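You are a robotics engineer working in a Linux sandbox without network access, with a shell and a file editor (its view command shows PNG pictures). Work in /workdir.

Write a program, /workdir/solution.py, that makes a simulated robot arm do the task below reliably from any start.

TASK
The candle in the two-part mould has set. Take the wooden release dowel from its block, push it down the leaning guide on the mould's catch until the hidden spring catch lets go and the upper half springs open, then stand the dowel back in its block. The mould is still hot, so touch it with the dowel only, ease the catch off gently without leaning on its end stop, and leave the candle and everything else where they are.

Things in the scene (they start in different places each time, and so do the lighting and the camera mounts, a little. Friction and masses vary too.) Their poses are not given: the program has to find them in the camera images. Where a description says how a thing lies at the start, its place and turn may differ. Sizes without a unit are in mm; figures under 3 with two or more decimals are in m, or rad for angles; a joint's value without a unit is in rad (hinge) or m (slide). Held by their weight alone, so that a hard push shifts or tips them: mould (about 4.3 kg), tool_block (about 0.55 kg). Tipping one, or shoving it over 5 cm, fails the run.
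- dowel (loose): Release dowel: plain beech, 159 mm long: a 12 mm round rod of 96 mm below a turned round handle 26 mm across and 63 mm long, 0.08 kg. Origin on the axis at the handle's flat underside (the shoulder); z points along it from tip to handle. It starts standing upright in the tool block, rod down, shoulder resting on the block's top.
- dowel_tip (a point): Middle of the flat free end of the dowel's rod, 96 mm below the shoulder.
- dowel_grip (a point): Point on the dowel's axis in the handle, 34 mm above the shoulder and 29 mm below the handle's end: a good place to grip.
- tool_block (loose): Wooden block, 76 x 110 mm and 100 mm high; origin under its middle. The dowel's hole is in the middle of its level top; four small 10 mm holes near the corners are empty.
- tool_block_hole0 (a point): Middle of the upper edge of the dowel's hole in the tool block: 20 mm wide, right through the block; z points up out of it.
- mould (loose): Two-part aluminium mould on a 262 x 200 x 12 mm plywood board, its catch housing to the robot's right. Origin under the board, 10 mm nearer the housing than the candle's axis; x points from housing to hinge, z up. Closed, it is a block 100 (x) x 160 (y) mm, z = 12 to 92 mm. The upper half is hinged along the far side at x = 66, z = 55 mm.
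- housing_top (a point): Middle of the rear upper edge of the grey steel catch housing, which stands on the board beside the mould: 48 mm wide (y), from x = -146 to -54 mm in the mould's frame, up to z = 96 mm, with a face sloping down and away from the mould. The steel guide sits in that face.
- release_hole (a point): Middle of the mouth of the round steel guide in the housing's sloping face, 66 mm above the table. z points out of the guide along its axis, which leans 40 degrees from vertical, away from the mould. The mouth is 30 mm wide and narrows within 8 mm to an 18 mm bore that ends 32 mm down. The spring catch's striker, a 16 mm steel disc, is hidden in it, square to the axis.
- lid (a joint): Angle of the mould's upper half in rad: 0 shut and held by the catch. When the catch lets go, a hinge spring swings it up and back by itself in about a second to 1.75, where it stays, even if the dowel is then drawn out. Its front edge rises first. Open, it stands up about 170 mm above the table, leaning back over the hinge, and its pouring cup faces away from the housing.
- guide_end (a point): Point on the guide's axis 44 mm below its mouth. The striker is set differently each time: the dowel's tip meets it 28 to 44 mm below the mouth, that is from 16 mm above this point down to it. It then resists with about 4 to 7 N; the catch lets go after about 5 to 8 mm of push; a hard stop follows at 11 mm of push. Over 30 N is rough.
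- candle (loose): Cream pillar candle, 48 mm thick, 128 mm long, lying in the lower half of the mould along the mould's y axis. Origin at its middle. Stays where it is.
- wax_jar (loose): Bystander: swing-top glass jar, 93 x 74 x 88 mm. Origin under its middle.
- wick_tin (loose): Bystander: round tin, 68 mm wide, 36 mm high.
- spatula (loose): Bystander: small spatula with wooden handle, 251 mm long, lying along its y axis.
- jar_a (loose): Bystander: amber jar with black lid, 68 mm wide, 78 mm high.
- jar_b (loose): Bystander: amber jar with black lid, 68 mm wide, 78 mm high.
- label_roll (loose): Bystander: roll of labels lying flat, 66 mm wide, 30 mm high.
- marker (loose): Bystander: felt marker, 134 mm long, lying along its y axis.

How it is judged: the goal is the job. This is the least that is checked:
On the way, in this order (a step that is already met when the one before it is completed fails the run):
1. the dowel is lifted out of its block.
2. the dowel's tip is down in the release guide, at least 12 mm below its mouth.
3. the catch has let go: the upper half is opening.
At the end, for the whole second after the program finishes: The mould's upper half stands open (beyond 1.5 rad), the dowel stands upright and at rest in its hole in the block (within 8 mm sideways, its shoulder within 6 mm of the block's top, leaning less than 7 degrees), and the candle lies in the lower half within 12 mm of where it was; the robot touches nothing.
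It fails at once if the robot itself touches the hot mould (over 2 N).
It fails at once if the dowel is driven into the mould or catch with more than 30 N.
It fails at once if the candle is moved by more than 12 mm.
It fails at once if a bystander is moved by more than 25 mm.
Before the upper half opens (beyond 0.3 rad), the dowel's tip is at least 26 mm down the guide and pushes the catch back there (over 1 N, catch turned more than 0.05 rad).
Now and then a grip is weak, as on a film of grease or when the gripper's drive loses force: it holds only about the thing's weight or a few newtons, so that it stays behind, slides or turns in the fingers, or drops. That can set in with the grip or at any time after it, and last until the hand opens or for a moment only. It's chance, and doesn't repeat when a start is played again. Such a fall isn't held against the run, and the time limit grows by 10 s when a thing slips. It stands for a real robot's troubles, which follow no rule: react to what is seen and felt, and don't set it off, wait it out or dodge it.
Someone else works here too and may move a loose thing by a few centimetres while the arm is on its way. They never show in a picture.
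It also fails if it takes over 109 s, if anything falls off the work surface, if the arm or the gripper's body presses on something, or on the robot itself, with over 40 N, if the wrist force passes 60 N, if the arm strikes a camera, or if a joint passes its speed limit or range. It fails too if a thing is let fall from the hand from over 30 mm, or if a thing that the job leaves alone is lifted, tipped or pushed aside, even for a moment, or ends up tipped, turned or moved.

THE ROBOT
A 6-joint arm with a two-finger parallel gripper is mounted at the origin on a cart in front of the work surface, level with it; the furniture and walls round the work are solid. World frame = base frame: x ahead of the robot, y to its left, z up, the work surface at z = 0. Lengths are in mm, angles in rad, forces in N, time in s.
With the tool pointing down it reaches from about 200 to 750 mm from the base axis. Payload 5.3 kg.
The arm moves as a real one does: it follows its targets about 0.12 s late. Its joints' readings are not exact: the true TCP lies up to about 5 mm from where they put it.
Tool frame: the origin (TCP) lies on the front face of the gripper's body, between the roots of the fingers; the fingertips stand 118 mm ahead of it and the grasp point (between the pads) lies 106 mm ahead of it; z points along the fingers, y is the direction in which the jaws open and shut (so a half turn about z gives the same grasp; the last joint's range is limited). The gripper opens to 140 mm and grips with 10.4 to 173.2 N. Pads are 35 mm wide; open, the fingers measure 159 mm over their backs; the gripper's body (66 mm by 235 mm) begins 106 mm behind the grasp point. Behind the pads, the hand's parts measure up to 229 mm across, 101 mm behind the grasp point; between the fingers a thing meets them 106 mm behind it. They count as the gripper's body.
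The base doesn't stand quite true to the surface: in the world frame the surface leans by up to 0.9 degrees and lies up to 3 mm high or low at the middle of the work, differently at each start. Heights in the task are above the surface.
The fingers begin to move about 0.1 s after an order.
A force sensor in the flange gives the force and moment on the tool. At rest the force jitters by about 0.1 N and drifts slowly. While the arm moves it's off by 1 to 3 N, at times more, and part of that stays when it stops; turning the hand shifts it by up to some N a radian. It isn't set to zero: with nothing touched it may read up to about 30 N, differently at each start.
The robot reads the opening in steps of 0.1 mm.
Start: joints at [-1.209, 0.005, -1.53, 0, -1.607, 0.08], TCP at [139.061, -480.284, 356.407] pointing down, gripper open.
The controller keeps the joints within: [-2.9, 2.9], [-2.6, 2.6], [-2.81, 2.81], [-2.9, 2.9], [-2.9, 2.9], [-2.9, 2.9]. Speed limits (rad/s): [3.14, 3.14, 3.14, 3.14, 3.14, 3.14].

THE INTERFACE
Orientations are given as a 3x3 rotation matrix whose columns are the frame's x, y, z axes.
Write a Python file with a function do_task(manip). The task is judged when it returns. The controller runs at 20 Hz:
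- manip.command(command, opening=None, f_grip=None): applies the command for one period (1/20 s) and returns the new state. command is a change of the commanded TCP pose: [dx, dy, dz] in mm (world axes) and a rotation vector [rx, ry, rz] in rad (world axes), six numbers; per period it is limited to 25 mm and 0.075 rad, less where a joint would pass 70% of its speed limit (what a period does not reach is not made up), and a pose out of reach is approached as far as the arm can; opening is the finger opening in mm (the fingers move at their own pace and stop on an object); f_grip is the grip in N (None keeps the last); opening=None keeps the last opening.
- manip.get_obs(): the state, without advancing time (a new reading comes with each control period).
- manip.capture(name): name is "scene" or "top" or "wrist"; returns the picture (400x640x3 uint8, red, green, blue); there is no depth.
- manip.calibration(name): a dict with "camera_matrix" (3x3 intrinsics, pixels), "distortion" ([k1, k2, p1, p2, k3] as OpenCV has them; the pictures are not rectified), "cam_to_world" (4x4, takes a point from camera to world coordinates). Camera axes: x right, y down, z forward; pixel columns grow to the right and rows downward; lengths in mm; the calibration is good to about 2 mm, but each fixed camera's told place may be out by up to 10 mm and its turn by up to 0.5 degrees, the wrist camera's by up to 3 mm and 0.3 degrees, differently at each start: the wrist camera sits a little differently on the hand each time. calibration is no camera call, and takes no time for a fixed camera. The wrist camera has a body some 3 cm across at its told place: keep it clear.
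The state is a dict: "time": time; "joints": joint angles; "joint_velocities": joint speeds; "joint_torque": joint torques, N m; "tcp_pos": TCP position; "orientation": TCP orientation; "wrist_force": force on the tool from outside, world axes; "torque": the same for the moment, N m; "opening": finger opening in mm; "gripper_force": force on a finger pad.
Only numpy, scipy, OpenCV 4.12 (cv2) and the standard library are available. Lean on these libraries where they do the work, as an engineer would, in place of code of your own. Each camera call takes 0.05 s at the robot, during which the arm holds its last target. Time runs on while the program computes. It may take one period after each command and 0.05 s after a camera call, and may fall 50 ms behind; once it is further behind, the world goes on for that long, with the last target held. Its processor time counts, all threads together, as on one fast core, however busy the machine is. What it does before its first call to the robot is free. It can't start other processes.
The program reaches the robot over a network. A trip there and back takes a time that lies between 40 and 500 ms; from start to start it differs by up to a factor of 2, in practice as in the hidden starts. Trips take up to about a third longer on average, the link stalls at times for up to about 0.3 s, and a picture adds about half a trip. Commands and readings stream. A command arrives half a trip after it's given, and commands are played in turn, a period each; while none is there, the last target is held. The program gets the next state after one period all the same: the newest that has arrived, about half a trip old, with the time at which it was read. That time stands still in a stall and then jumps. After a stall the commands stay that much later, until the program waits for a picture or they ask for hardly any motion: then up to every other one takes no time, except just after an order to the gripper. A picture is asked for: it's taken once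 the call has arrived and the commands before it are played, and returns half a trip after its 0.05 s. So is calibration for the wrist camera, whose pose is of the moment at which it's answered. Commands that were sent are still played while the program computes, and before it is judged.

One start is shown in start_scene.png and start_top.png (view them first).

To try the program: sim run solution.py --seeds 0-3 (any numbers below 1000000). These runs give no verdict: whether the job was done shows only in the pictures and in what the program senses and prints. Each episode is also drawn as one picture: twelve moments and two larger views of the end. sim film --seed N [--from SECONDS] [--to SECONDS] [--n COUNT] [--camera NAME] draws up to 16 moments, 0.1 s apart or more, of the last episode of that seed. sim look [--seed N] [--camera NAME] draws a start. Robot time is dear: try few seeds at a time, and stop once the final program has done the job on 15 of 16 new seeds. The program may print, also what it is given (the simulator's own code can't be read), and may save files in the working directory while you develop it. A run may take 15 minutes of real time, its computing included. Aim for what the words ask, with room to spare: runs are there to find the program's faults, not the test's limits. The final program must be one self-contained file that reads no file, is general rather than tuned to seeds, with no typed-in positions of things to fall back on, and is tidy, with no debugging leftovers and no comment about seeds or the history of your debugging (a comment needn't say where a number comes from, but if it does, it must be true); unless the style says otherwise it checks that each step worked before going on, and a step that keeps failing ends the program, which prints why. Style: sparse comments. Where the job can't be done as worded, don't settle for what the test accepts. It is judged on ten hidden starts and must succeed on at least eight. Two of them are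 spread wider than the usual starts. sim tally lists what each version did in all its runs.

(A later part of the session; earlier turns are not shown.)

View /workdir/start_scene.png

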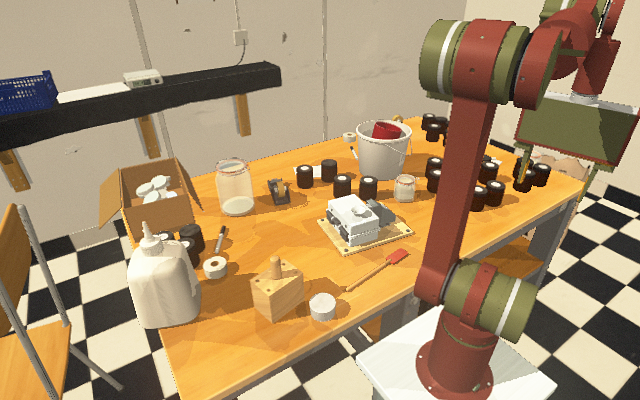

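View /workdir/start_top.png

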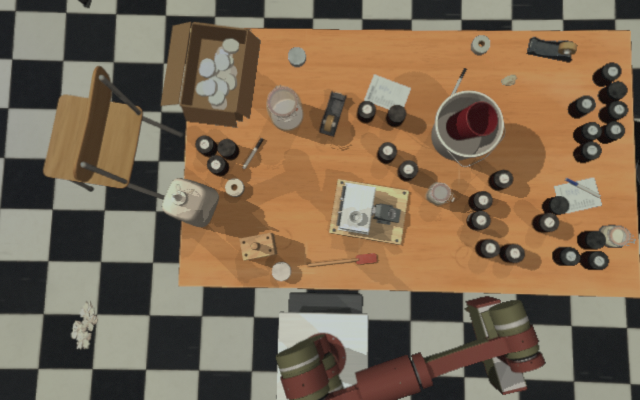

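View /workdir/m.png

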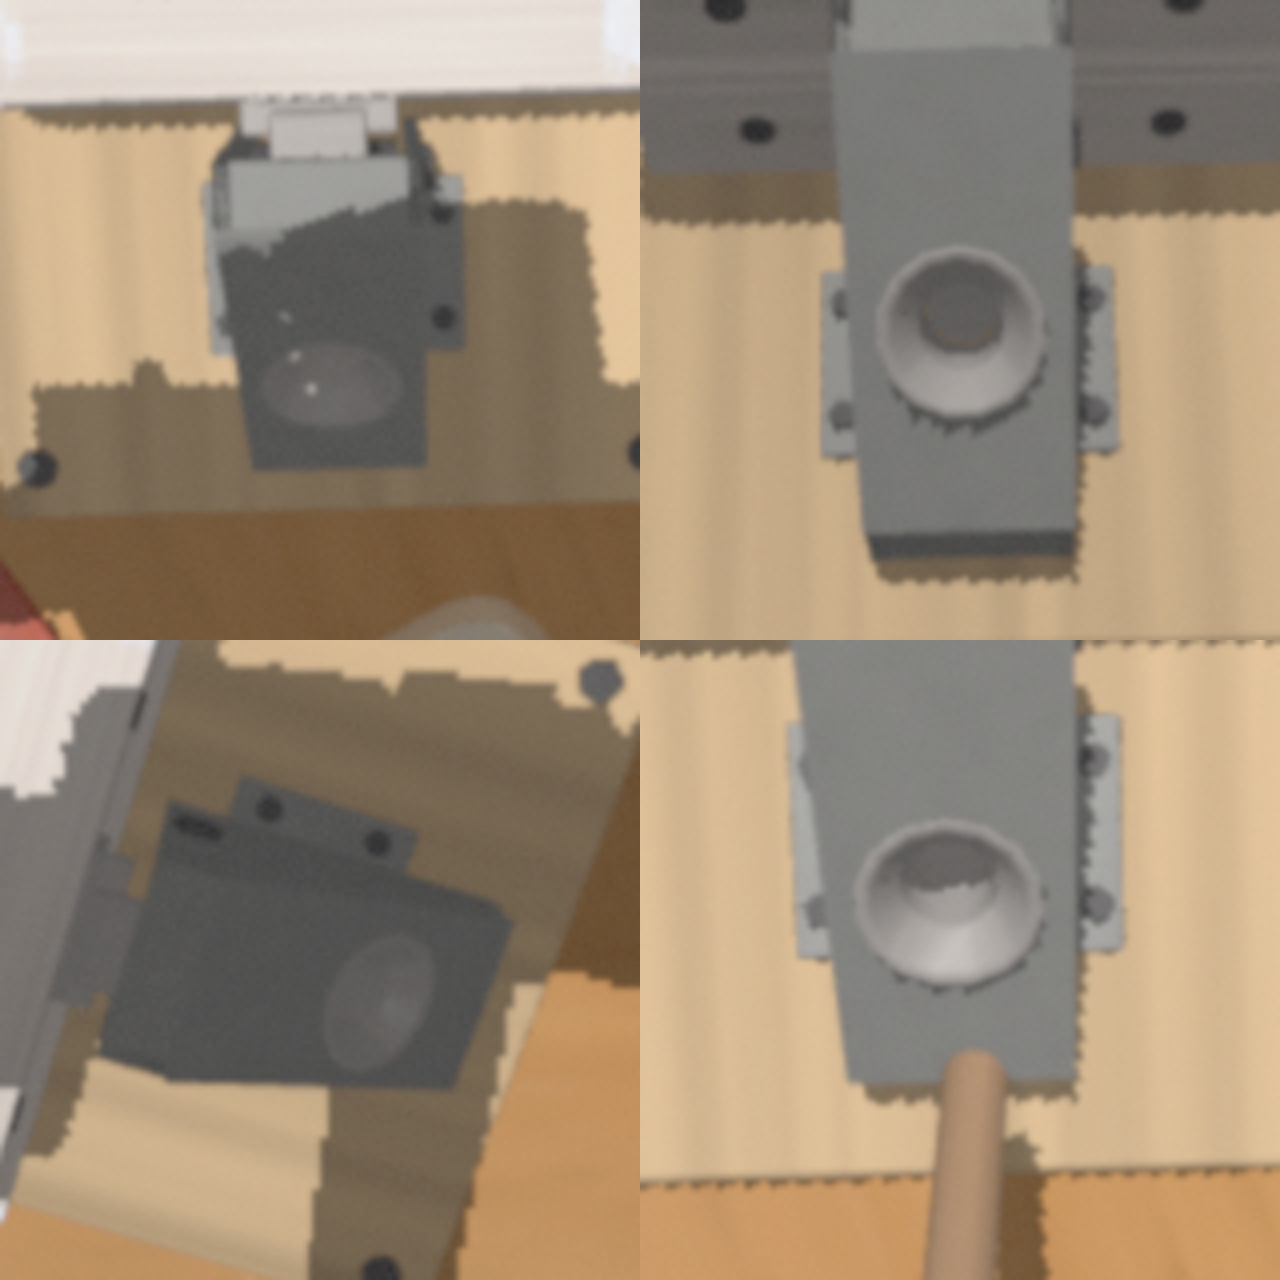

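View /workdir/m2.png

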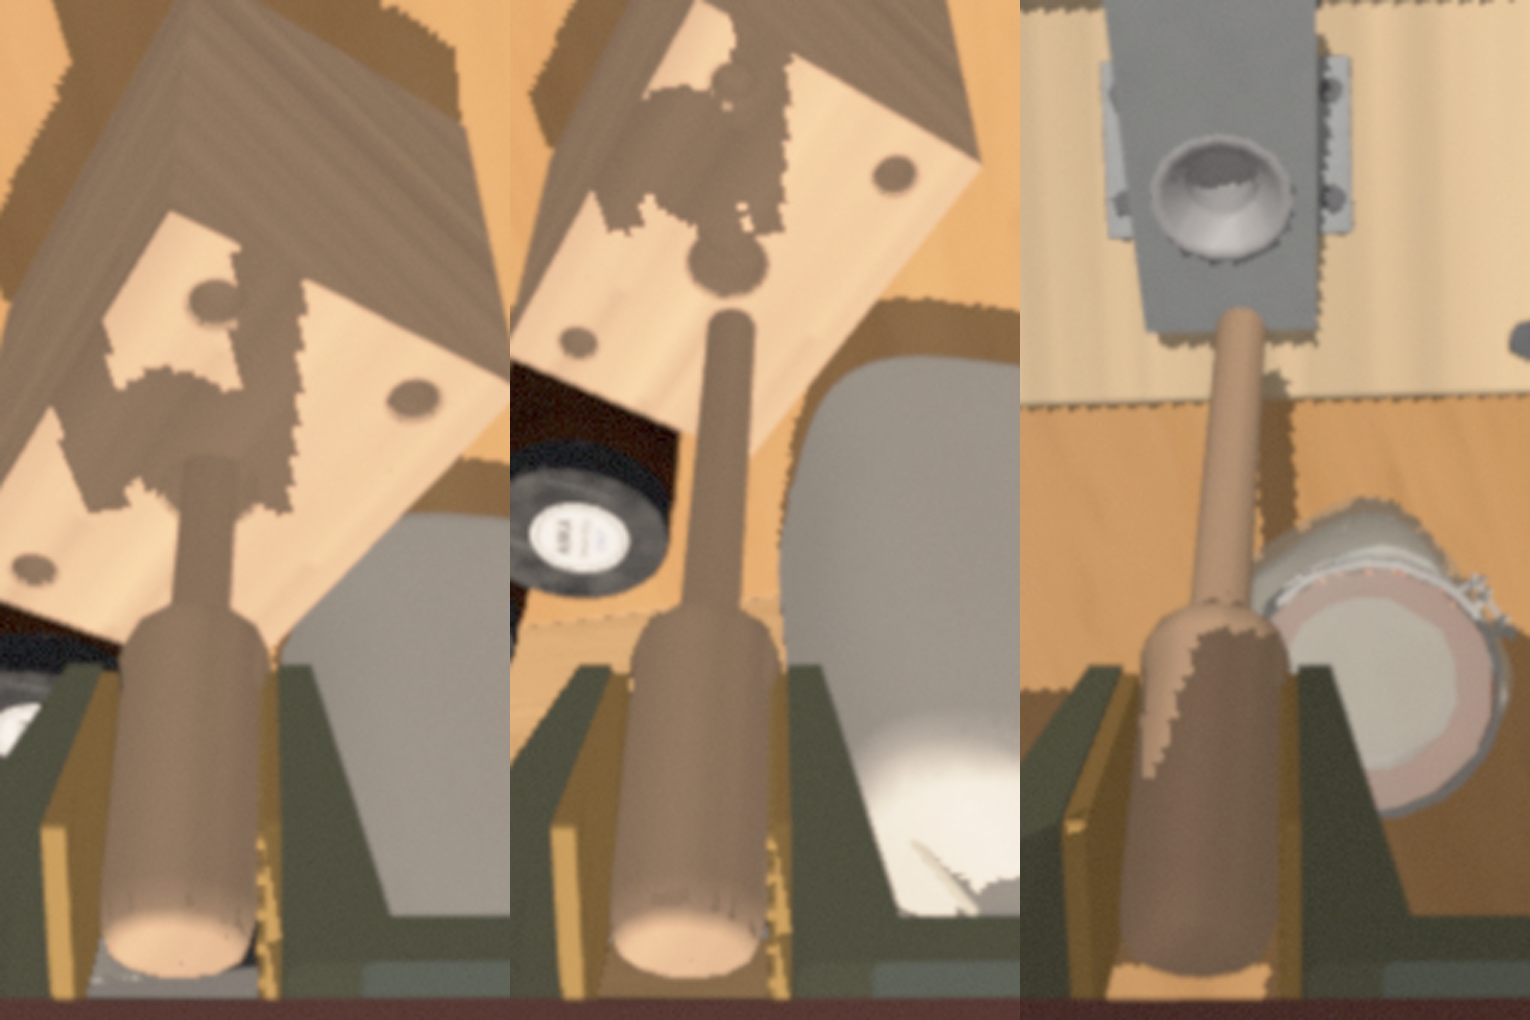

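```bash
cd /workdir; cat > t2.py <<'E'
import numpy as np,pickle,cv2
np.set_printoptions(precision=1,suppress=True,linewidth=150)
D=pickle.load(open('d/e1.pkl','rb'))
off={0:(220,100,0,0),2:(220,0,640,0),3:(260,110,0,640),12:(220,0,640,640)}
def px(i,X,Y): o=off[i];return (o[0]+(X-o[2]+.5)/4-.5,o[1]+(Y-o[3]+.5)/4-.5)
def tri(obs):
    A=0;b=0;Ms=[]
    for i,p in obs.items():
        c=D[i][1];T=c['cam_to_world'];r=T[:3,:3]@np.r_[cv2.undistortPoints(np.float64([[p]]),c['camera_matrix'],c['distortion']).ravel(),1];r/=np.linalg.norm(r)
        M=np.eye(3)-np.outer(r,r);A=A+M;b=b+M@T[:3,3];Ms.append((M,T[:3,3]))
    x=np.linalg.solve(A,b);return x,np.array([np.linalg.norm(M@(x-t)) for M,t in Ms])
def z(d): return tri({i:px(i,*p) for i,p in d.items()})
def blob(i,x,y,r=11):
    a=D[i][0][max(y-r,0):y+r+1,x-r:x+r+1].astype(float);g=np.log((a[...,0]+5)/(a[...,2]+5));m=g<(np.percentile(g,5)+np.median(g))/2
    n,l,s,c=cv2.connectedComponentsWithStats(m.astype('uint8'));k=l[r,r];return c[k]+[x-r,y-r]
def s(d): return tri({i:blob(i,*p) for i,p in d.items()})
P=dict(mouth=z({0:(331,385),2:(961,332),3:(379,1002),12:(949,902)}),
ll=z({0:(252,469),2:(865,534),3:(453,1089),12:(848,1082)}),lr=z({0:(426,465),2:(1076,530),3:(513,922),12:(1078,1080)}),
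ul=z({2:(833,53),3:(168,1080),0:(217,232)}),rearl=z({3:(100,1055),0:(213,162)}),
sl=s({1:(210,94),2:(209,147),3:(355,268),4:(353,251),11:(210,94),12:(203,118)}),
sr=s({0:(381,213),1:(394,90),2:(395,143),3:(410,120),4:(416,116),11:(395,89),12:(399,113)}),
sf=s({3:(195,48),4:(179,43)}),
bl=tri({1:(198,110),2:(198,164),0:(219,228),12:(191,135)}),br=tri({1:(406,105),2:(408,160),3:(427,113),4:(435,110),0:(392,224),12:(412,130)}),bf=tri({3:(184,34),4:(166,25)}),
lidl=tri({0:(213,126),3:(252,263),4:(255,270)}),lidr=tri({0:(388,122),3:(306,92)}),lidbl=tri({0:(200,7),3:(151,231),4:(163,250)}),lidbr=tri({0:(389,2),3:(187,59),4:(173,79)}),
fl=z({2:(822,457),12:(798,957),0:(212,354)}),fr=z({2:(1118,450),12:(1123,948),0:(464,348),3:(417,830)}),fr2=z({2:(1112,267),12:(1119,715),0:(463,175),3:(242,775)}))
ey=P['sl'][0]-P['sr'][0];ey[2]=0;ey/=np.linalg.norm(ey);R=np.c_[np.cross(ey,[0,0,1]),ey,[0,0,1]]
o=(P['ll'][0]+P['lr'][0])/2+146*R[:,0];o[2]=P['mouth'][0][2]-66
print(o,round(np.arctan2(R[1,0],R[0,0]),4))
for k,(x,e) in P.items(): print(k,(x-o)@R,e)
H=[tri({5:(314,34),7:(313,149),9:(301,100),10:(304,27)}),tri({5:(369,64),8:(372,183),9:(367.5,132.5),10:(358,58)}),tri({5:(262,123),7:(246,238),9:(241,189.5),10:(252.5,114)})]
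print(H,np.linalg.norm(H[0][0]-H[1][0]),np.linalg.norm(H[0][0]-H[2][0]))
E
python3 t2.py
```

View /workdir/pics/film_2_0.png

```text
[524.3 -46.9  -0.6] 1.2591
mouth [-114.1   -0.1   66. ] [0.6 1.5 2.9 1. ]
ll [-145.9   23.9   34.2] [0.2 2.  3.  0.8]
lr [-146.1  -23.9   33.8] [0.5 1.6 3.7 1.7]
ul [-69.4  23.5  98.3] [1.6 2.8 1.4]
rearl [-52.4  21.3 109.8] [0.9 0.9]
sl [-149.9   88.4   15.5] [1.2 2.  2.8 2.7 1.3 1.1]
sr [-149.9  -87.3   15.1] [0.8 1.2 1.8 3.  2.7 1.4 1. ]
sf [ 83.2 -81.2   3.7] [0.9 0.9]
bl [-165.4  100.6    9.6] [0.9 2.3 1.3 0.3]
br [-165.3  -99.2   11.9] [0.7 2.2 2.7 2.7 2.1 1.6]
bf [ 95.9 -95.4  11.1] [0.5 0.5]
lidl [-38.2  75.3 103.6] [1.6 2.5 1.1]
lidr [-39.7 -80.3  98.8] [0.4 0.4]
lidbl [ 54.   75.5 105.7] [5.  1.1 6. ]
lidbr [ 61.6 -79.   92.7] [2.2 3.4 1.5]
fl [-117.9   35.2   13.4] [0.6 0.3 0.3]
fr [-117.5  -35.4   14.1] [1.3 1.  0.7 2.9]
fr2 [-68.5 -35.6  15. ] [1.5 0.8 0.9 3.2]
[(array([575.5, 240. , 104.7]), array([3.1, 3.9, 3.3, 3.6])), (array([544.2, 268.9, 104.9]), array([5. , 1.8, 1.3, 2. ])), (array([630.6, 305. , 105.1]), array([4. , 4.3, 3.8, 4.4]))] 42.59922930230176 85.24238386362056
```

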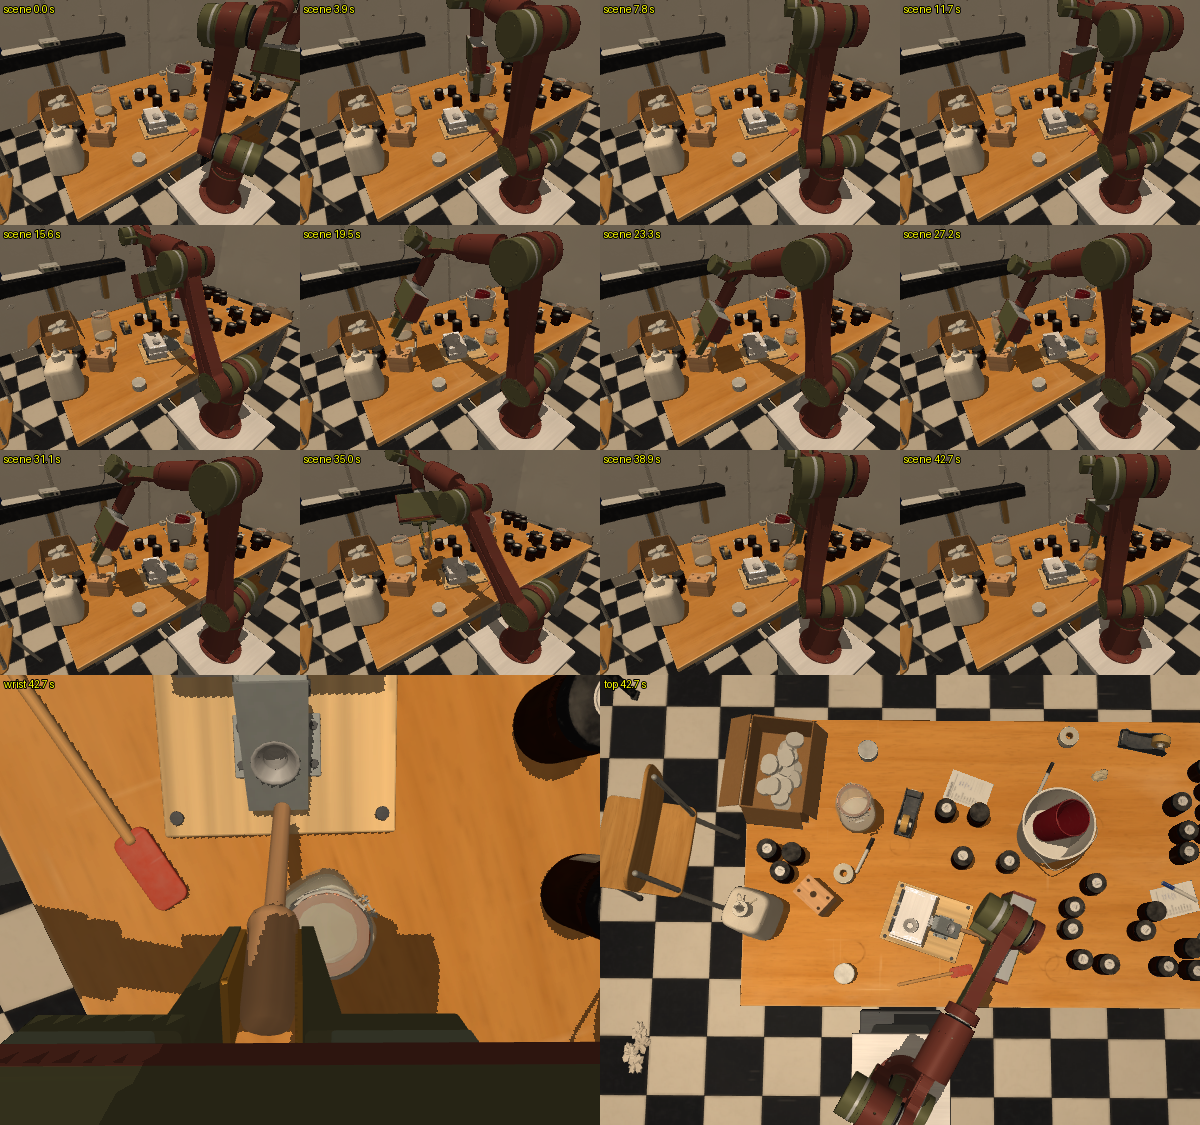

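```bash
cd /workdir; (for s in $(seq 7 46); do sim look --seed $s --camera top; done) | tail -1
cat > p1.py <<'E'
"""Release the mould's catch with the dowel and stand the dowel back in its block.

Units are mm, rad, N and s. Poses are 4x4 matrices.
"""
import cv2
import numpy as np
from scipy import ndimage
from scipy.spatial.transform import Rotation

X, Y, Z = np.eye(3)

# The dowel's frame has its origin at the grip point, z from tip to handle.
ROD_R, HANDLE_R = 6.0, 13.0
TIP_Z, SHOULDER_Z, END_Z = -130.0, -34.0, 29.0
ROD_LENGTH = SHOULDER_Z - TIP_Z

BLOCK_X, BLOCK_Y, BLOCK_TOP = 38.0, 55.0, 100.0
BLOCK_HOLES = [(x, y) for x in (-22.0, 22.0) for y in (-42.0, 42.0)]

BOARD_SCREWS = [(x, y) for x in (-150.0, 82.0) for y in (-88.0, 88.0)]
GUIDE_LEAN = np.radians(40)
MOUTH = np.array([-114.0, 0.0, 66.0])

GRASP_Z = 106.0


# ---------------------------------------------------------------- geometry

def pose(pos=(0, 0, 0), rotvec=(0, 0, 0)):
    T = np.eye(4)
    T[:3, :3] = Rotation.from_rotvec(rotvec).as_matrix()
    T[:3, 3] = pos
    return T


def turn(rotvec):
    return pose(rotvec=rotvec)


def apply(T, points):
    return np.asarray(points) @ T[:3, :3].T + T[:3, 3]


def rotvec_of(R):
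    return Rotation.from_matrix(R[:3, :3]).as_rotvec()


def heading(v):
    return np.arctan2(v[1], v[0])


def wrap(angle):
    return (angle + np.pi) % (2 * np.pi) - np.pi


def span(half, step):
    n = int(round(half / step))
    return np.arange(-n, n + 1) * step


inv, norm = np.linalg.inv, np.linalg.norm
GUIDE = pose(MOUTH, -GUIDE_LEAN * Y)


# ---------------------------------------------------------------- edge models
# A model maps the camera's place in the thing's frame to rows of (point, tangent).

def line(a, b, step):
    a, b = np.array(a, float), np.array(b, float)
    n = max(2, int(norm(b - a) / step))
    points = a + np.outer((np.arange(n) + 0.5) / n, b - a)
    return np.c_[points, np.tile((b - a) / norm(b - a), (n, 1))]


def polyline(corners, step):
    return np.vstack([line(a, b, step) for a, b in zip(corners, corners[1:])])


def rectangle(x0, x1, y, z, step):
    return polyline([(x0, -y, z), (x1, -y, z), (x1, y, z), (x0, y, z), (x0, -y, z)], step)


def ring(T, radius, n):
    a = np.arange(n) * 2 * np.pi / n
    radial = np.c_[np.cos(a), np.sin(a), np.zeros(n)]
    return np.c_[apply(T, radius * radial), np.cross(Z, radial) @ T[:3, :3].T]


def mould_edges(eye):
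    face = [(-72, 24, 96), (-146, 24, 34), (-146, -24, 34), (-72, -24, 96)]
    board = [(-45, 100, 12), (-166, 100, 12), (-166, -100, 12), (-45, -100, 12)]
    screws = [ring(pose((x, y, 14)), 6.0, 14) for x, y in BOARD_SCREWS[:2]]
    return np.vstack([polyline(face, 4), polyline(board, 8), ring(GUIDE, 17.0, 40), *screws])


def block_edges(eye):
    parts = [rectangle(-BLOCK_X, BLOCK_X, BLOCK_Y, BLOCK_TOP, 5)]
    parts += [ring(pose((x, y, BLOCK_TOP)), 5.0, 12) for x, y in BLOCK_HOLES]
    feet = np.array([(1, -1, 0), (1, 1, 0), (-1, 1, 0), (-1, -1, 0)]) * (BLOCK_X, BLOCK_Y, 0)
    facing = [(eye - foot) @ side > 0 for foot, side in zip(feet, (X, Y, -X, -Y))]
    for i, foot in enumerate(feet):
        if facing[i]:
            parts.append(line(foot, feet[(i + 1) % 4], 10))
        if facing[i] or facing[i - 1]:
            parts.append(line(foot, foot + BLOCK_TOP * Z, 8))
    return np.vstack(parts)


def empty_block_edges(eye):
    return np.vstack([block_edges(eye), ring(pose(BLOCK_TOP * Z), 10.0, 20)])


def cylinder_outline(eye, radius, z0, z1, fillet, ends):
    """Silhouette of a cylinder along z; ends lists the rounded ends (-1, +1) to include."""
    facing, away = heading(eye), max(norm(eye[:2]), radius + 1)
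    graze = np.arccos(radius / away)
    parts = []
    for a in (facing - graze, facing + graze):
        side = radius * np.array([np.cos(a), np.sin(a), 0])
        parts.append(line(side + (z0 + fillet) * Z, side + (z1 - fillet) * Z, 4))
    for end in ends:
        z = z1 - fillet if end > 0 else z0 + fillet
        a = facing + np.linspace(-1.3, 1.3, 15) + (np.pi if (eye[2] - z) * end > 0 else 0)
        radial = np.c_[np.cos(a), np.sin(a), np.zeros(len(a))]
        centres = (radius - fillet) * radial + z * Z
        tangents = np.cross(Z, radial)
        normals = np.cross(tangents, eye - centres)
        normals *= end * np.sign(normals[:, 2:]) / norm(normals, axis=1, keepdims=True)
        parts.append(np.c_[centres + fillet * normals, tangents])
    return np.vstack(parts)


def handle_edges(eye):
    return cylinder_outline(eye, HANDLE_R, SHOULDER_Z, END_Z, 3.5, (-1, 1))


def dowel_edges(eye):
    rod = cylinder_outline(eye, ROD_R, TIP_Z, SHOULDER_Z - 10, 1.5, (-1,))
    return np.vstack([handle_edges(eye), rod])


def dowel_hulls(T):
    return [np.vstack([ring(T @ pose(z * Z), r, 12)[:, :3] for z in ends])
            for r, ends in ((ROD_R, (TIP_Z, SHOULDER_Z)), (HANDLE_R, (SHOULDER_Z, END_Z)))]


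def hand_hulls(tool, opening):
    """Corner points of the gripper's body and of its fingers."""
    gap = opening / 2
    hulls = [[(x, y, z) for x in (-33, 33) for y in (-118, 118) for z in (-20, 0)]]
    for s in (-1, 1):
        hulls.append([(x, s * (gap + y), z) for x in (-18, 18)
                      for y, z in ((0, 118), (10, 118), (0, 10), (22, 10))])
        hulls.append([(x, s * (gap + y), z) for x in (-28, 28) for y in (3, 70) for z in (0, 10)])
    return [apply(tool, h) for h in hulls]


# ---------------------------------------------------------------- vision

def edge_directions(image, floor):
    """Edge strength (0 to 1) and doubled edge angle as a complex map, alike in light and shade."""
    r, g, b = cv2.split(cv2.log(cv2.GaussianBlur(image, (0, 0), 0.8) + 12))
    xx = yy = xy = 0
    for channel in ((r + g + b) / 3, 1.2 * (r - b), 1.5 * (r - g)):
        gx = cv2.Sobel(channel, cv2.CV_32F, 1, 0, scale=1 / 8)
        gy = cv2.Sobel(channel, cv2.CV_32F, 0, 1, scale=1 / 8)
        xx, yy, xy = xx + gx * gx, yy + gy * gy, xy + gx * gy
    total = xx + yy + floor ** 2
    return cv2.merge([(xx - yy) / total, 2 * xy / total])


def doubled(normals):
    return np.c_[normals[:, 0] ** 2 - normals[:, 1] ** 2, 2 * normals.prod(axis=1)]


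def sample(image, pixels):
    pixels = np.float32(pixels)
    return cv2.remap(image, pixels[..., 0], pixels[..., 1], cv2.INTER_LINEAR)


class View:
    """An undistorted picture with its camera pose; fits edge models to it."""

    def __init__(self, picture, calibration, camera=None):
        self.K = np.array(calibration["camera_matrix"], float)
        self.camera = np.array(calibration["cam_to_world"], float) if camera is None else camera
        maps = cv2.initUndistortRectifyMap(self.K, np.array(calibration["distortion"], float), None,
                                           self.K, picture.shape[1::-1], cv2.CV_32FC1)
        self.image = cv2.remap(np.float32(picture), *maps, cv2.INTER_LINEAR,
                               borderMode=cv2.BORDER_REPLICATE)
        self.all_edges = edge_directions(self.image, 0.022)
        self.hide([])

    def hide(self, hulls):
        """Ignore what lies behind these convex bodies."""
        mask = np.pad(np.ones(np.subtract(self.image.shape[:2], 2), np.uint8), 1)
        for hull in hulls:
            cv2.fillConvexPoly(mask, cv2.convexHull(np.int32(self.project(hull))), 0)
        self.visible = np.float32(cv2.erode(mask, np.ones((7, 7), np.uint8)))
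        self.edges = self.all_edges * self.visible[..., None]
        return self

    def project(self, points):
        p = apply(inv(self.camera), points) @ self.K.T
        return p[..., :2] / np.maximum(p[..., 2:], 1)

    def outline(self, model, T):
        """The model's points in its own frame, their pixels and their normals in the picture."""
        rows = model(apply(inv(T), self.camera[:3, 3]))
        pixels = self.project(apply(T, rows[:, :3]))
        along = self.project(apply(T, rows[:, :3] + 0.1 * rows[:, 3:])) - pixels
        normals = along[:, ::-1] * (1, -1) / (norm(along, axis=1, keepdims=True) + 1e-9)
        return rows[:, :3], pixels, normals

    def score(self, model, T):
        _, pixels, normals = self.outline(model, T)
        seen = max(sample(self.visible, pixels[None]).sum(), 0.7 * len(pixels))
        return float((sample(self.edges, pixels[None])[0] * doubled(normals)).sum() / seen)

    def search(self, model, T, shifts, turns, keep):
        """The best few distinct poses among all the shifts and turns of T in its own frame."""
        edges = cv2.GaussianBlur(self.edges, (0, 0), 1.2)
        to_picture = self.K @ inv(self.camera)[:3]
        moves = np.float32(shifts @ (to_picture @ T)[:, :3].T)
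        scores = []
        for rotvec in turns:
            turned = T @ turn(rotvec)
            points, _, normals = self.outline(model, turned)
            base = np.float32(apply(to_picture @ turned, points[::2]))
            u, v, w = (moves[:, k, None] + base[:, k] for k in range(3))
            found = cv2.remap(edges, u / w, v / w, cv2.INTER_NEAREST)
            scores.append(found.reshape(len(moves), -1) @ np.float32(doubled(normals[::2])).ravel()
                          / len(base))
        scores, best = np.array(scores), []
        for _ in range(keep):
            i, j = np.unravel_index(scores.argmax(), scores.shape)
            best.append(T @ pose(shifts[j], turns[i]))
            scores[np.ix_(norm(turns - turns[i], axis=1) < 0.12,
                          norm(shifts - shifts[j], axis=1) < 6)] = -1
        return best

    def refine(self, model, start, sigma, reaches=(5, 4, 3, 2.5, 2, 2)):
        """Pull the outline on to nearby edges; sigma is the doubt in start's six coordinates."""
        twist, stiffness = np.zeros(6), np.diag(2 / np.square(sigma))
        T = start
        for reach in reaches:
            points, pixels, normals = self.outline(model, T)
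            offsets, weights = self.edge_offsets(pixels, normals, reach)
            world = apply(T, points)
            slopes = np.stack([((self.project(world + 0.1 * axis) - pixels) * normals).sum(1) / 0.1
                               for axis in T[:3, :3].T], axis=1)
            J = np.c_[slopes, np.cross(points, slopes)]
            step = np.zeros(6)
            for _ in range(4):
                w = weights / (1 + ((offsets - J @ step) / (0.25 * reach)) ** 2)
                step = np.linalg.solve((J.T * w) @ J + stiffness,
                                       (J.T * w) @ offsets - stiffness @ twist)
            twist += step
            T = start @ pose(twist[:3], twist[3:])
        return T

    def edge_offsets(self, pixels, normals, reach):
        steps = span(reach + 1.5, 0.5)
        across = pixels[:, None] + steps[:, None] * normals[:, None]
        along = (normals[:, ::-1] * (1, -1))[:, None]
        profile = sum(sample(self.image, across + k * along) for k in (-1, 0, 1)) / 3
        slope = norm(profile[:, 3:] - profile[:, :-3], axis=2)
        slope /= profile.mean(axis=(1, 2))[:, None] + 12
        places = steps[1:-4] + 0.75
        left, mid, right = slope[:, :-2], slope[:, 1:-1], slope[:, 2:]
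        strength = mid ** 2 / (mid ** 2 + 0.1 ** 2) * ((mid >= left) & (mid > right))
        best = np.arange(len(pixels)), (strength * np.exp(-0.5 * (places / reach) ** 2)).argmax(1)
        nudge = (right - left)[best] / np.maximum((2 * mid - left - right)[best], 1e-6)
        return (places[best[1]] + 0.25 * np.clip(nudge, -1, 1),
                strength[best] * sample(self.visible, pixels[None])[0])

    def locate(self, model, guess, shifts, turns, sigma, keep=3):
        """Best (score, pose) of the model round a guess."""
        fits = [self.refine(model, T, sigma)
                for T in [guess] + self.search(model, guess, shifts, turns, keep)]
        return max(((self.score(model, T), T) for T in fits), key=lambda fit: fit[0])

    def locate_standing(self, model, guess, shift, twist):
        return self.locate(model, guess, grid(X, shift, Y, shift, 2.5),
                           np.outer(span(twist, 0.04), Z), (5, 5, 5, 0.004, 0.004, 0.05))


def grid(a, half_a, b, half_b, step):
    return (span(half_a, step)[:, None, None] * a + span(half_b, step)[:, None] * b).reshape(-1, 3)


class Plan:
    """The top picture redrawn to scale at one height, over the ground that the arm can reach."""
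    CELL = 3.0

    def __init__(self, view, height):
        xs, ys = np.arange(120, 900, self.CELL), span(690, self.CELL)
        self.points = np.stack(np.meshgrid(xs, ys, [height], indexing="ij"), axis=-1)[:, :, 0]
        self.image = sample(view.image, view.project(self.points))
        self.edges = edge_directions(self.image, 0.03)
        log = np.log(self.image + 8)
        warmth = log[..., 0] - log[..., 2]
        grey, table = np.percentile(warmth, (5, 70))
        self.wood = np.float32(np.clip(((warmth - grey) / (table - grey) - 0.22) / 0.2, 0, 1))
        red = cv2.GaussianBlur(log[..., 0], (0, 0), 0.6)
        around = [np.roll(red, s, (0, 1)) for s in
                  ((3, 0), (-3, 0), (0, 3), (0, -3), (2, 2), (2, -2), (-2, 2), (-2, -2))]
        spots = np.clip((np.sort(around, axis=0)[2] - red) / 0.3, 0, 1)
        self.spots = cv2.GaussianBlur(cv2.dilate(spots, np.ones((3, 3))), (0, 0), 0.7)

    def match(self, outline, terms, yaws, keep):
        """Best poses of a flat pattern: an outline, and terms of (map, points, weight)."""
        pad = 70
        rows, cols = self.wood.shape
        maps = [np.pad(m, pad) for m in [*cv2.split(self.edges), *(t[0] for t in terms)]]
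        scores = np.zeros((len(yaws), rows, cols), np.float32)
        for total, yaw in zip(scores, yaws):
            R = turn(yaw * Z)[:2, :2]
            facing = doubled(np.cross(outline[:, 3:], Z)[:, :2] @ R.T) / len(outline)
            taps = [(outline[:, :2], w) for w in facing.T]
            taps += [(np.array(p)[:, :2], np.full(len(p), w / len(p))) for _, p, w in terms]
            for image, (points, weights) in zip(maps, taps):
                for (i, j), w in zip(np.rint(points @ R.T / self.CELL).astype(int) + pad, weights):
                    cv2.scaleAdd(image[i:i + rows, j:j + cols], w, total, total)
        best = scores.max(axis=0)
        peaks = np.argwhere(best == ndimage.maximum_filter(best, 21))
        peaks = peaks[np.argsort(-best[tuple(peaks.T)])[:keep]]
        self.dbg = best[tuple(peaks.T)]
        return [pose(self.points[i, j] * (1, 1, 0), yaws[scores[:, i, j].argmax()] * Z)
                for i, j in peaks]


def guess_blocks(view):
    plan = Plan(view, BLOCK_TOP)
    terms = [(plan.spots, BLOCK_HOLES, 1.0), (plan.wood, grid(X, 28, 1.6 * Y, 28, 14), 1.5)]
    return plan.match(rectangle(-BLOCK_X, BLOCK_X, BLOCK_Y, 0, 12), terms,
                      np.arange(0, np.pi, 0.08), keep=3)


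def guess_mould(view):
    plan = Plan(view, 12)
    metal = np.vstack([grid(X, 30, Y, 60, 30) + 10 * X, line((-135, 0, 0), (-60, 0, 0), 9)[:, :3]])
    bare_board = [(x, y) for x in (-135, -105, -75) for y in (-85, -60, 60, 85)]
    terms = [(plan.spots, BOARD_SCREWS, 0.7), (1 - plan.wood, metal, 1.5),
             (plan.wood, bare_board, 0.7)]
    return plan.match(rectangle(-166, 96, 100, 0, 25), terms, np.pi / 2 + span(1.1, 0.04), keep=1)[0]
E
cat > t3.py <<'E'
from p1 import *
import pickle,time
cv2.setNumThreads(1)
np.set_printoptions(precision=2,suppress=True,linewidth=150)
im0,c=pickle.load(open('d/e0.pkl','rb'))['top']
sift=cv2.SIFT_create();k0,d0=sift.detectAndCompute(im0,None);O=[]
for i in [*range(1,7),*range(8,48)]:
    im=cv2.imread(f'pics/look_{i}.png')[...,::-1].copy()
    k,d=sift.detectAndCompute(im,None);m=[a for a,b in cv2.BFMatcher().knnMatch(d0,d,2) if a.distance<.75*b.distance and k0[a.queryIdx].pt[0]>170 and k0[a.queryIdx].pt[1]<290]
    A,_=cv2.estimateAffinePartial2D(np.float32([k0[a.queryIdx].pt for a in m]),np.float32([k[a.trainIdx].pt for a in m]))
    s=np.hypot(*A[0,:2]);K=c['camera_matrix'].copy();K[:2,2]=A@K[:,2];K[0,0]*=s;K[1,1]*=s
    t=time.process_time()
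    v=View(im,dict(c,camera_matrix=K))
    dbg=[];om=Plan.match
    def mm(s,o,t,y,keep): r=om(s,o,t,y,3);dbg.append(s.dbg);return r
    Plan.match=mm
    B=guess_blocks(v);M=guess_mould(v);Plan.match=om
    print(i,B[0][:2,3],dbg[0],M[:2,3],round(np.degrees(heading(M[:,0]))),dbg[1],round(time.process_time()-t,2))
    o=v.image.astype('uint8')
    for mod,T in((block_edges,B[0]),(mould_edges,M)):
        for p in v.outline(mod,T)[1]: o[int(p[1]+.5),int(p[0]+.5)]=(0,0,255)
    O.append(o[130:290,190:470,::-1])
O+=[O[0]*0]*4
cv2.imwrite('m.png',np.vstack([np.hstack(O[i:i+5]) for i in range(0,50,5)]))
E
python3 t3.py
```

View /workdir/m.png

```text
picture: /workdir/pics/look_47.png
1 [543. 285.] [2.48 2.29 2.27] [570. -18.] 104 [2.4  2.34 2.08] 0.33
2 [ 456. -288.] [2.46 2.36 2.29] [585. -84.] 90 [2.51 2.46 2.12] 0.32
3 [ 444. -255.] [2.54 2.23 2.19] [654. -48.] 90 [2.51 2.45 2.23] 0.32
4 [ 549. -393.] [2.71 2.36 2.34] [621.  -6.] 74 [2.48 2.34 2.28] 0.34
5 [ 390. -414.] [3.24 2.48 2.38] [753. 570.] 88 [2.31 2.2  2.18] 0.26
6 [ 612. -285.] [2.35 2.18 2.09] [543.  87.] 97 [2.4  2.35 2.26] 0.3
8 [ 444. -591.] [2.34 2.24 2.18] [759. 567.] 85 [2.42 2.42 2.25] 0.32
9 [678. 393.] [2.43 2.37 2.32] [480. -36.] 111 [2.53 2.27 2.21] 0.34
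10 [ 423. -198.] [2.91 2.22 2.21] [630.  33.] 99 [2.42 2.36 2.26] 0.29
11 [540. 294.] [2.46 2.29 2.14] [516. 519.] 120 [2.39 2.38 2.34] 0.27
12 [ 495. -126.] [2.24 2.18 2.14] [528.   0.] 97 [2.59 2.45 2.35] 0.31
13 [525. 258.] [2.85 2.21 2.16] [525. -30.] 69 [2.42 2.42 2.24] 0.32
14 [528. 294.] [3.24 2.29 2.19] [744. 573.] 90 [2.39 2.38 2.34] 0.29
15 [402. 108.] [2.39 2.29 2.27] [744. 579.] 90 [2.34 2.33 2.33] 0.26
16 [ 603. -351.] [2.21 2.2  2.15] [591.  66.] 72 [2.55 2.25 2.24] 0.27
17 [459. 159.] [2.54 2.42 2.3 ] [633. 102.] 92 [2.37 2.34 2.2 ] 0.26
18 [ 423. -297.] [2.18 2.15 2.14] [471.  84.] 99 [2.41 2.36 2.26] 0.27
19 [ 489. -330.] [2.31 2.26 2.16] [642. 102.] 72 [2.53 2.42 2.13] 0.32
20 [519. 246.] [2.72 2.3  2.2 ] [603. -42.] 99 [2.45 2.36 2.23] 0.33
21 [ 708. -180.] [2.1  2.09 2.06] [579. -87.] 92 [2.45 2.34 2.24] 0.32
22 [ 603. -213.] [2.57 2.24 2.19] [576. 141.] 72 [2.49 2.33 2.28] 0.31
23 [ 477. -174.] [3.2  2.34 2.28] [777. 561.] 83 [2.36 2.31 2.22] 0.27
24 [ 582. -264.] [2.2  2.14 2.13] [780. 561.] 83 [2.44 2.25 2.23] 0.32
25 [549. 243.] [2.81 2.35 2.29] [507. -42.] 90 [2.45 2.38 2.29] 0.3
26 [ 405. -312.] [2.22 2.08 2.07] [603.  81.] 106 [2.47 2.35 2.26] 0.3
27 [549. 294.] [2.75 2.23 2.14] [519.  84.] 74 [2.45 2.4  2.37] 0.33
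28 [ 810. -192.] [2.21 2.21 2.18] [567.  72.] 81 [2.42 2.38 2.3 ] 0.38
29 [468. 237.] [2.72 2.28 2.26] [630.  75.] 95 [2.44 2.38 2.29] 0.36
30 [ 813. -183.] [2.28 2.28 2.27] [546. -60.] 81 [2.41 2.4  2.33] 0.34
31 [ 549. -153.] [2.82 2.17 2.17] [537. 129.] 69 [2.69 2.31 2.31] 0.31
32 [ 435. -588.] [2.3  2.29 2.21] [594.  27.] 88 [2.42 2.3  2.22] 0.3
33 [ 561. -171.] [2.34 2.33 2.29] [633. -18.] 83 [2.43 2.42 2.3 ] 0.3
34 [ 444. -582.] [2.24 2.18 2.14] [573.  18.] 76 [2.45 2.38 2.3 ] 0.32
35 [ 504. -348.] [2.16 2.08 2.06] [747. 570.] 88 [2.28 2.27 2.27] 0.32
36 [ 366. -255.] [2.52 2.11 2.09] [504. 141.] 108 [2.58 2.34 2.21] 0.32
37 [414. 189.] [2.71 2.19 2.12] [540.   0.] 90 [2.46 2.31 2.25] 0.33
38 [435. 303.] [2.84 2.29 2.27] [777. 561.] 83 [2.42 2.4  2.27] 0.29
39 [693. 303.] [2.18 2.15 2.15] [609. -54.] 95 [2.53 2.35 2.35] 0.32
40 [ 447. -585.] [2.35 2.2  2.18] [657.  30.] 85 [2.36 2.31 2.29] 0.26
41 [585. 324.] [2.24 2.23 2.19] [582.  30.] 88 [2.5  2.39 2.3 ] 0.28
42 [381. 387.] [3.17 2.19 2.13] [597.  30.] 104 [2.48 2.39 2.31] 0.29
43 [ 615. -183.] [3.04 2.17 2.16] [552. 108.] 67 [2.84 2.31 2.28] 0.26
44 [ 450. -591.] [2.4  2.26 2.24] [756. 567.] 85 [2.32 2.29 2.25] 0.3
45 [402. 201.] [2.24 2.22 2.2 ] [552. -75.] 85 [2.45 2.37 2.18] 0.26
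46 [ 420. -312.] [2.25 2.21 2.17] [543. -15.] 104 [2.58 2.47 2.26] 0.28
47 [ 792. -198.] [2.23 2.23 2.22] [651.   3.] 95 [2.35 2.34 2.19] 0.29
```

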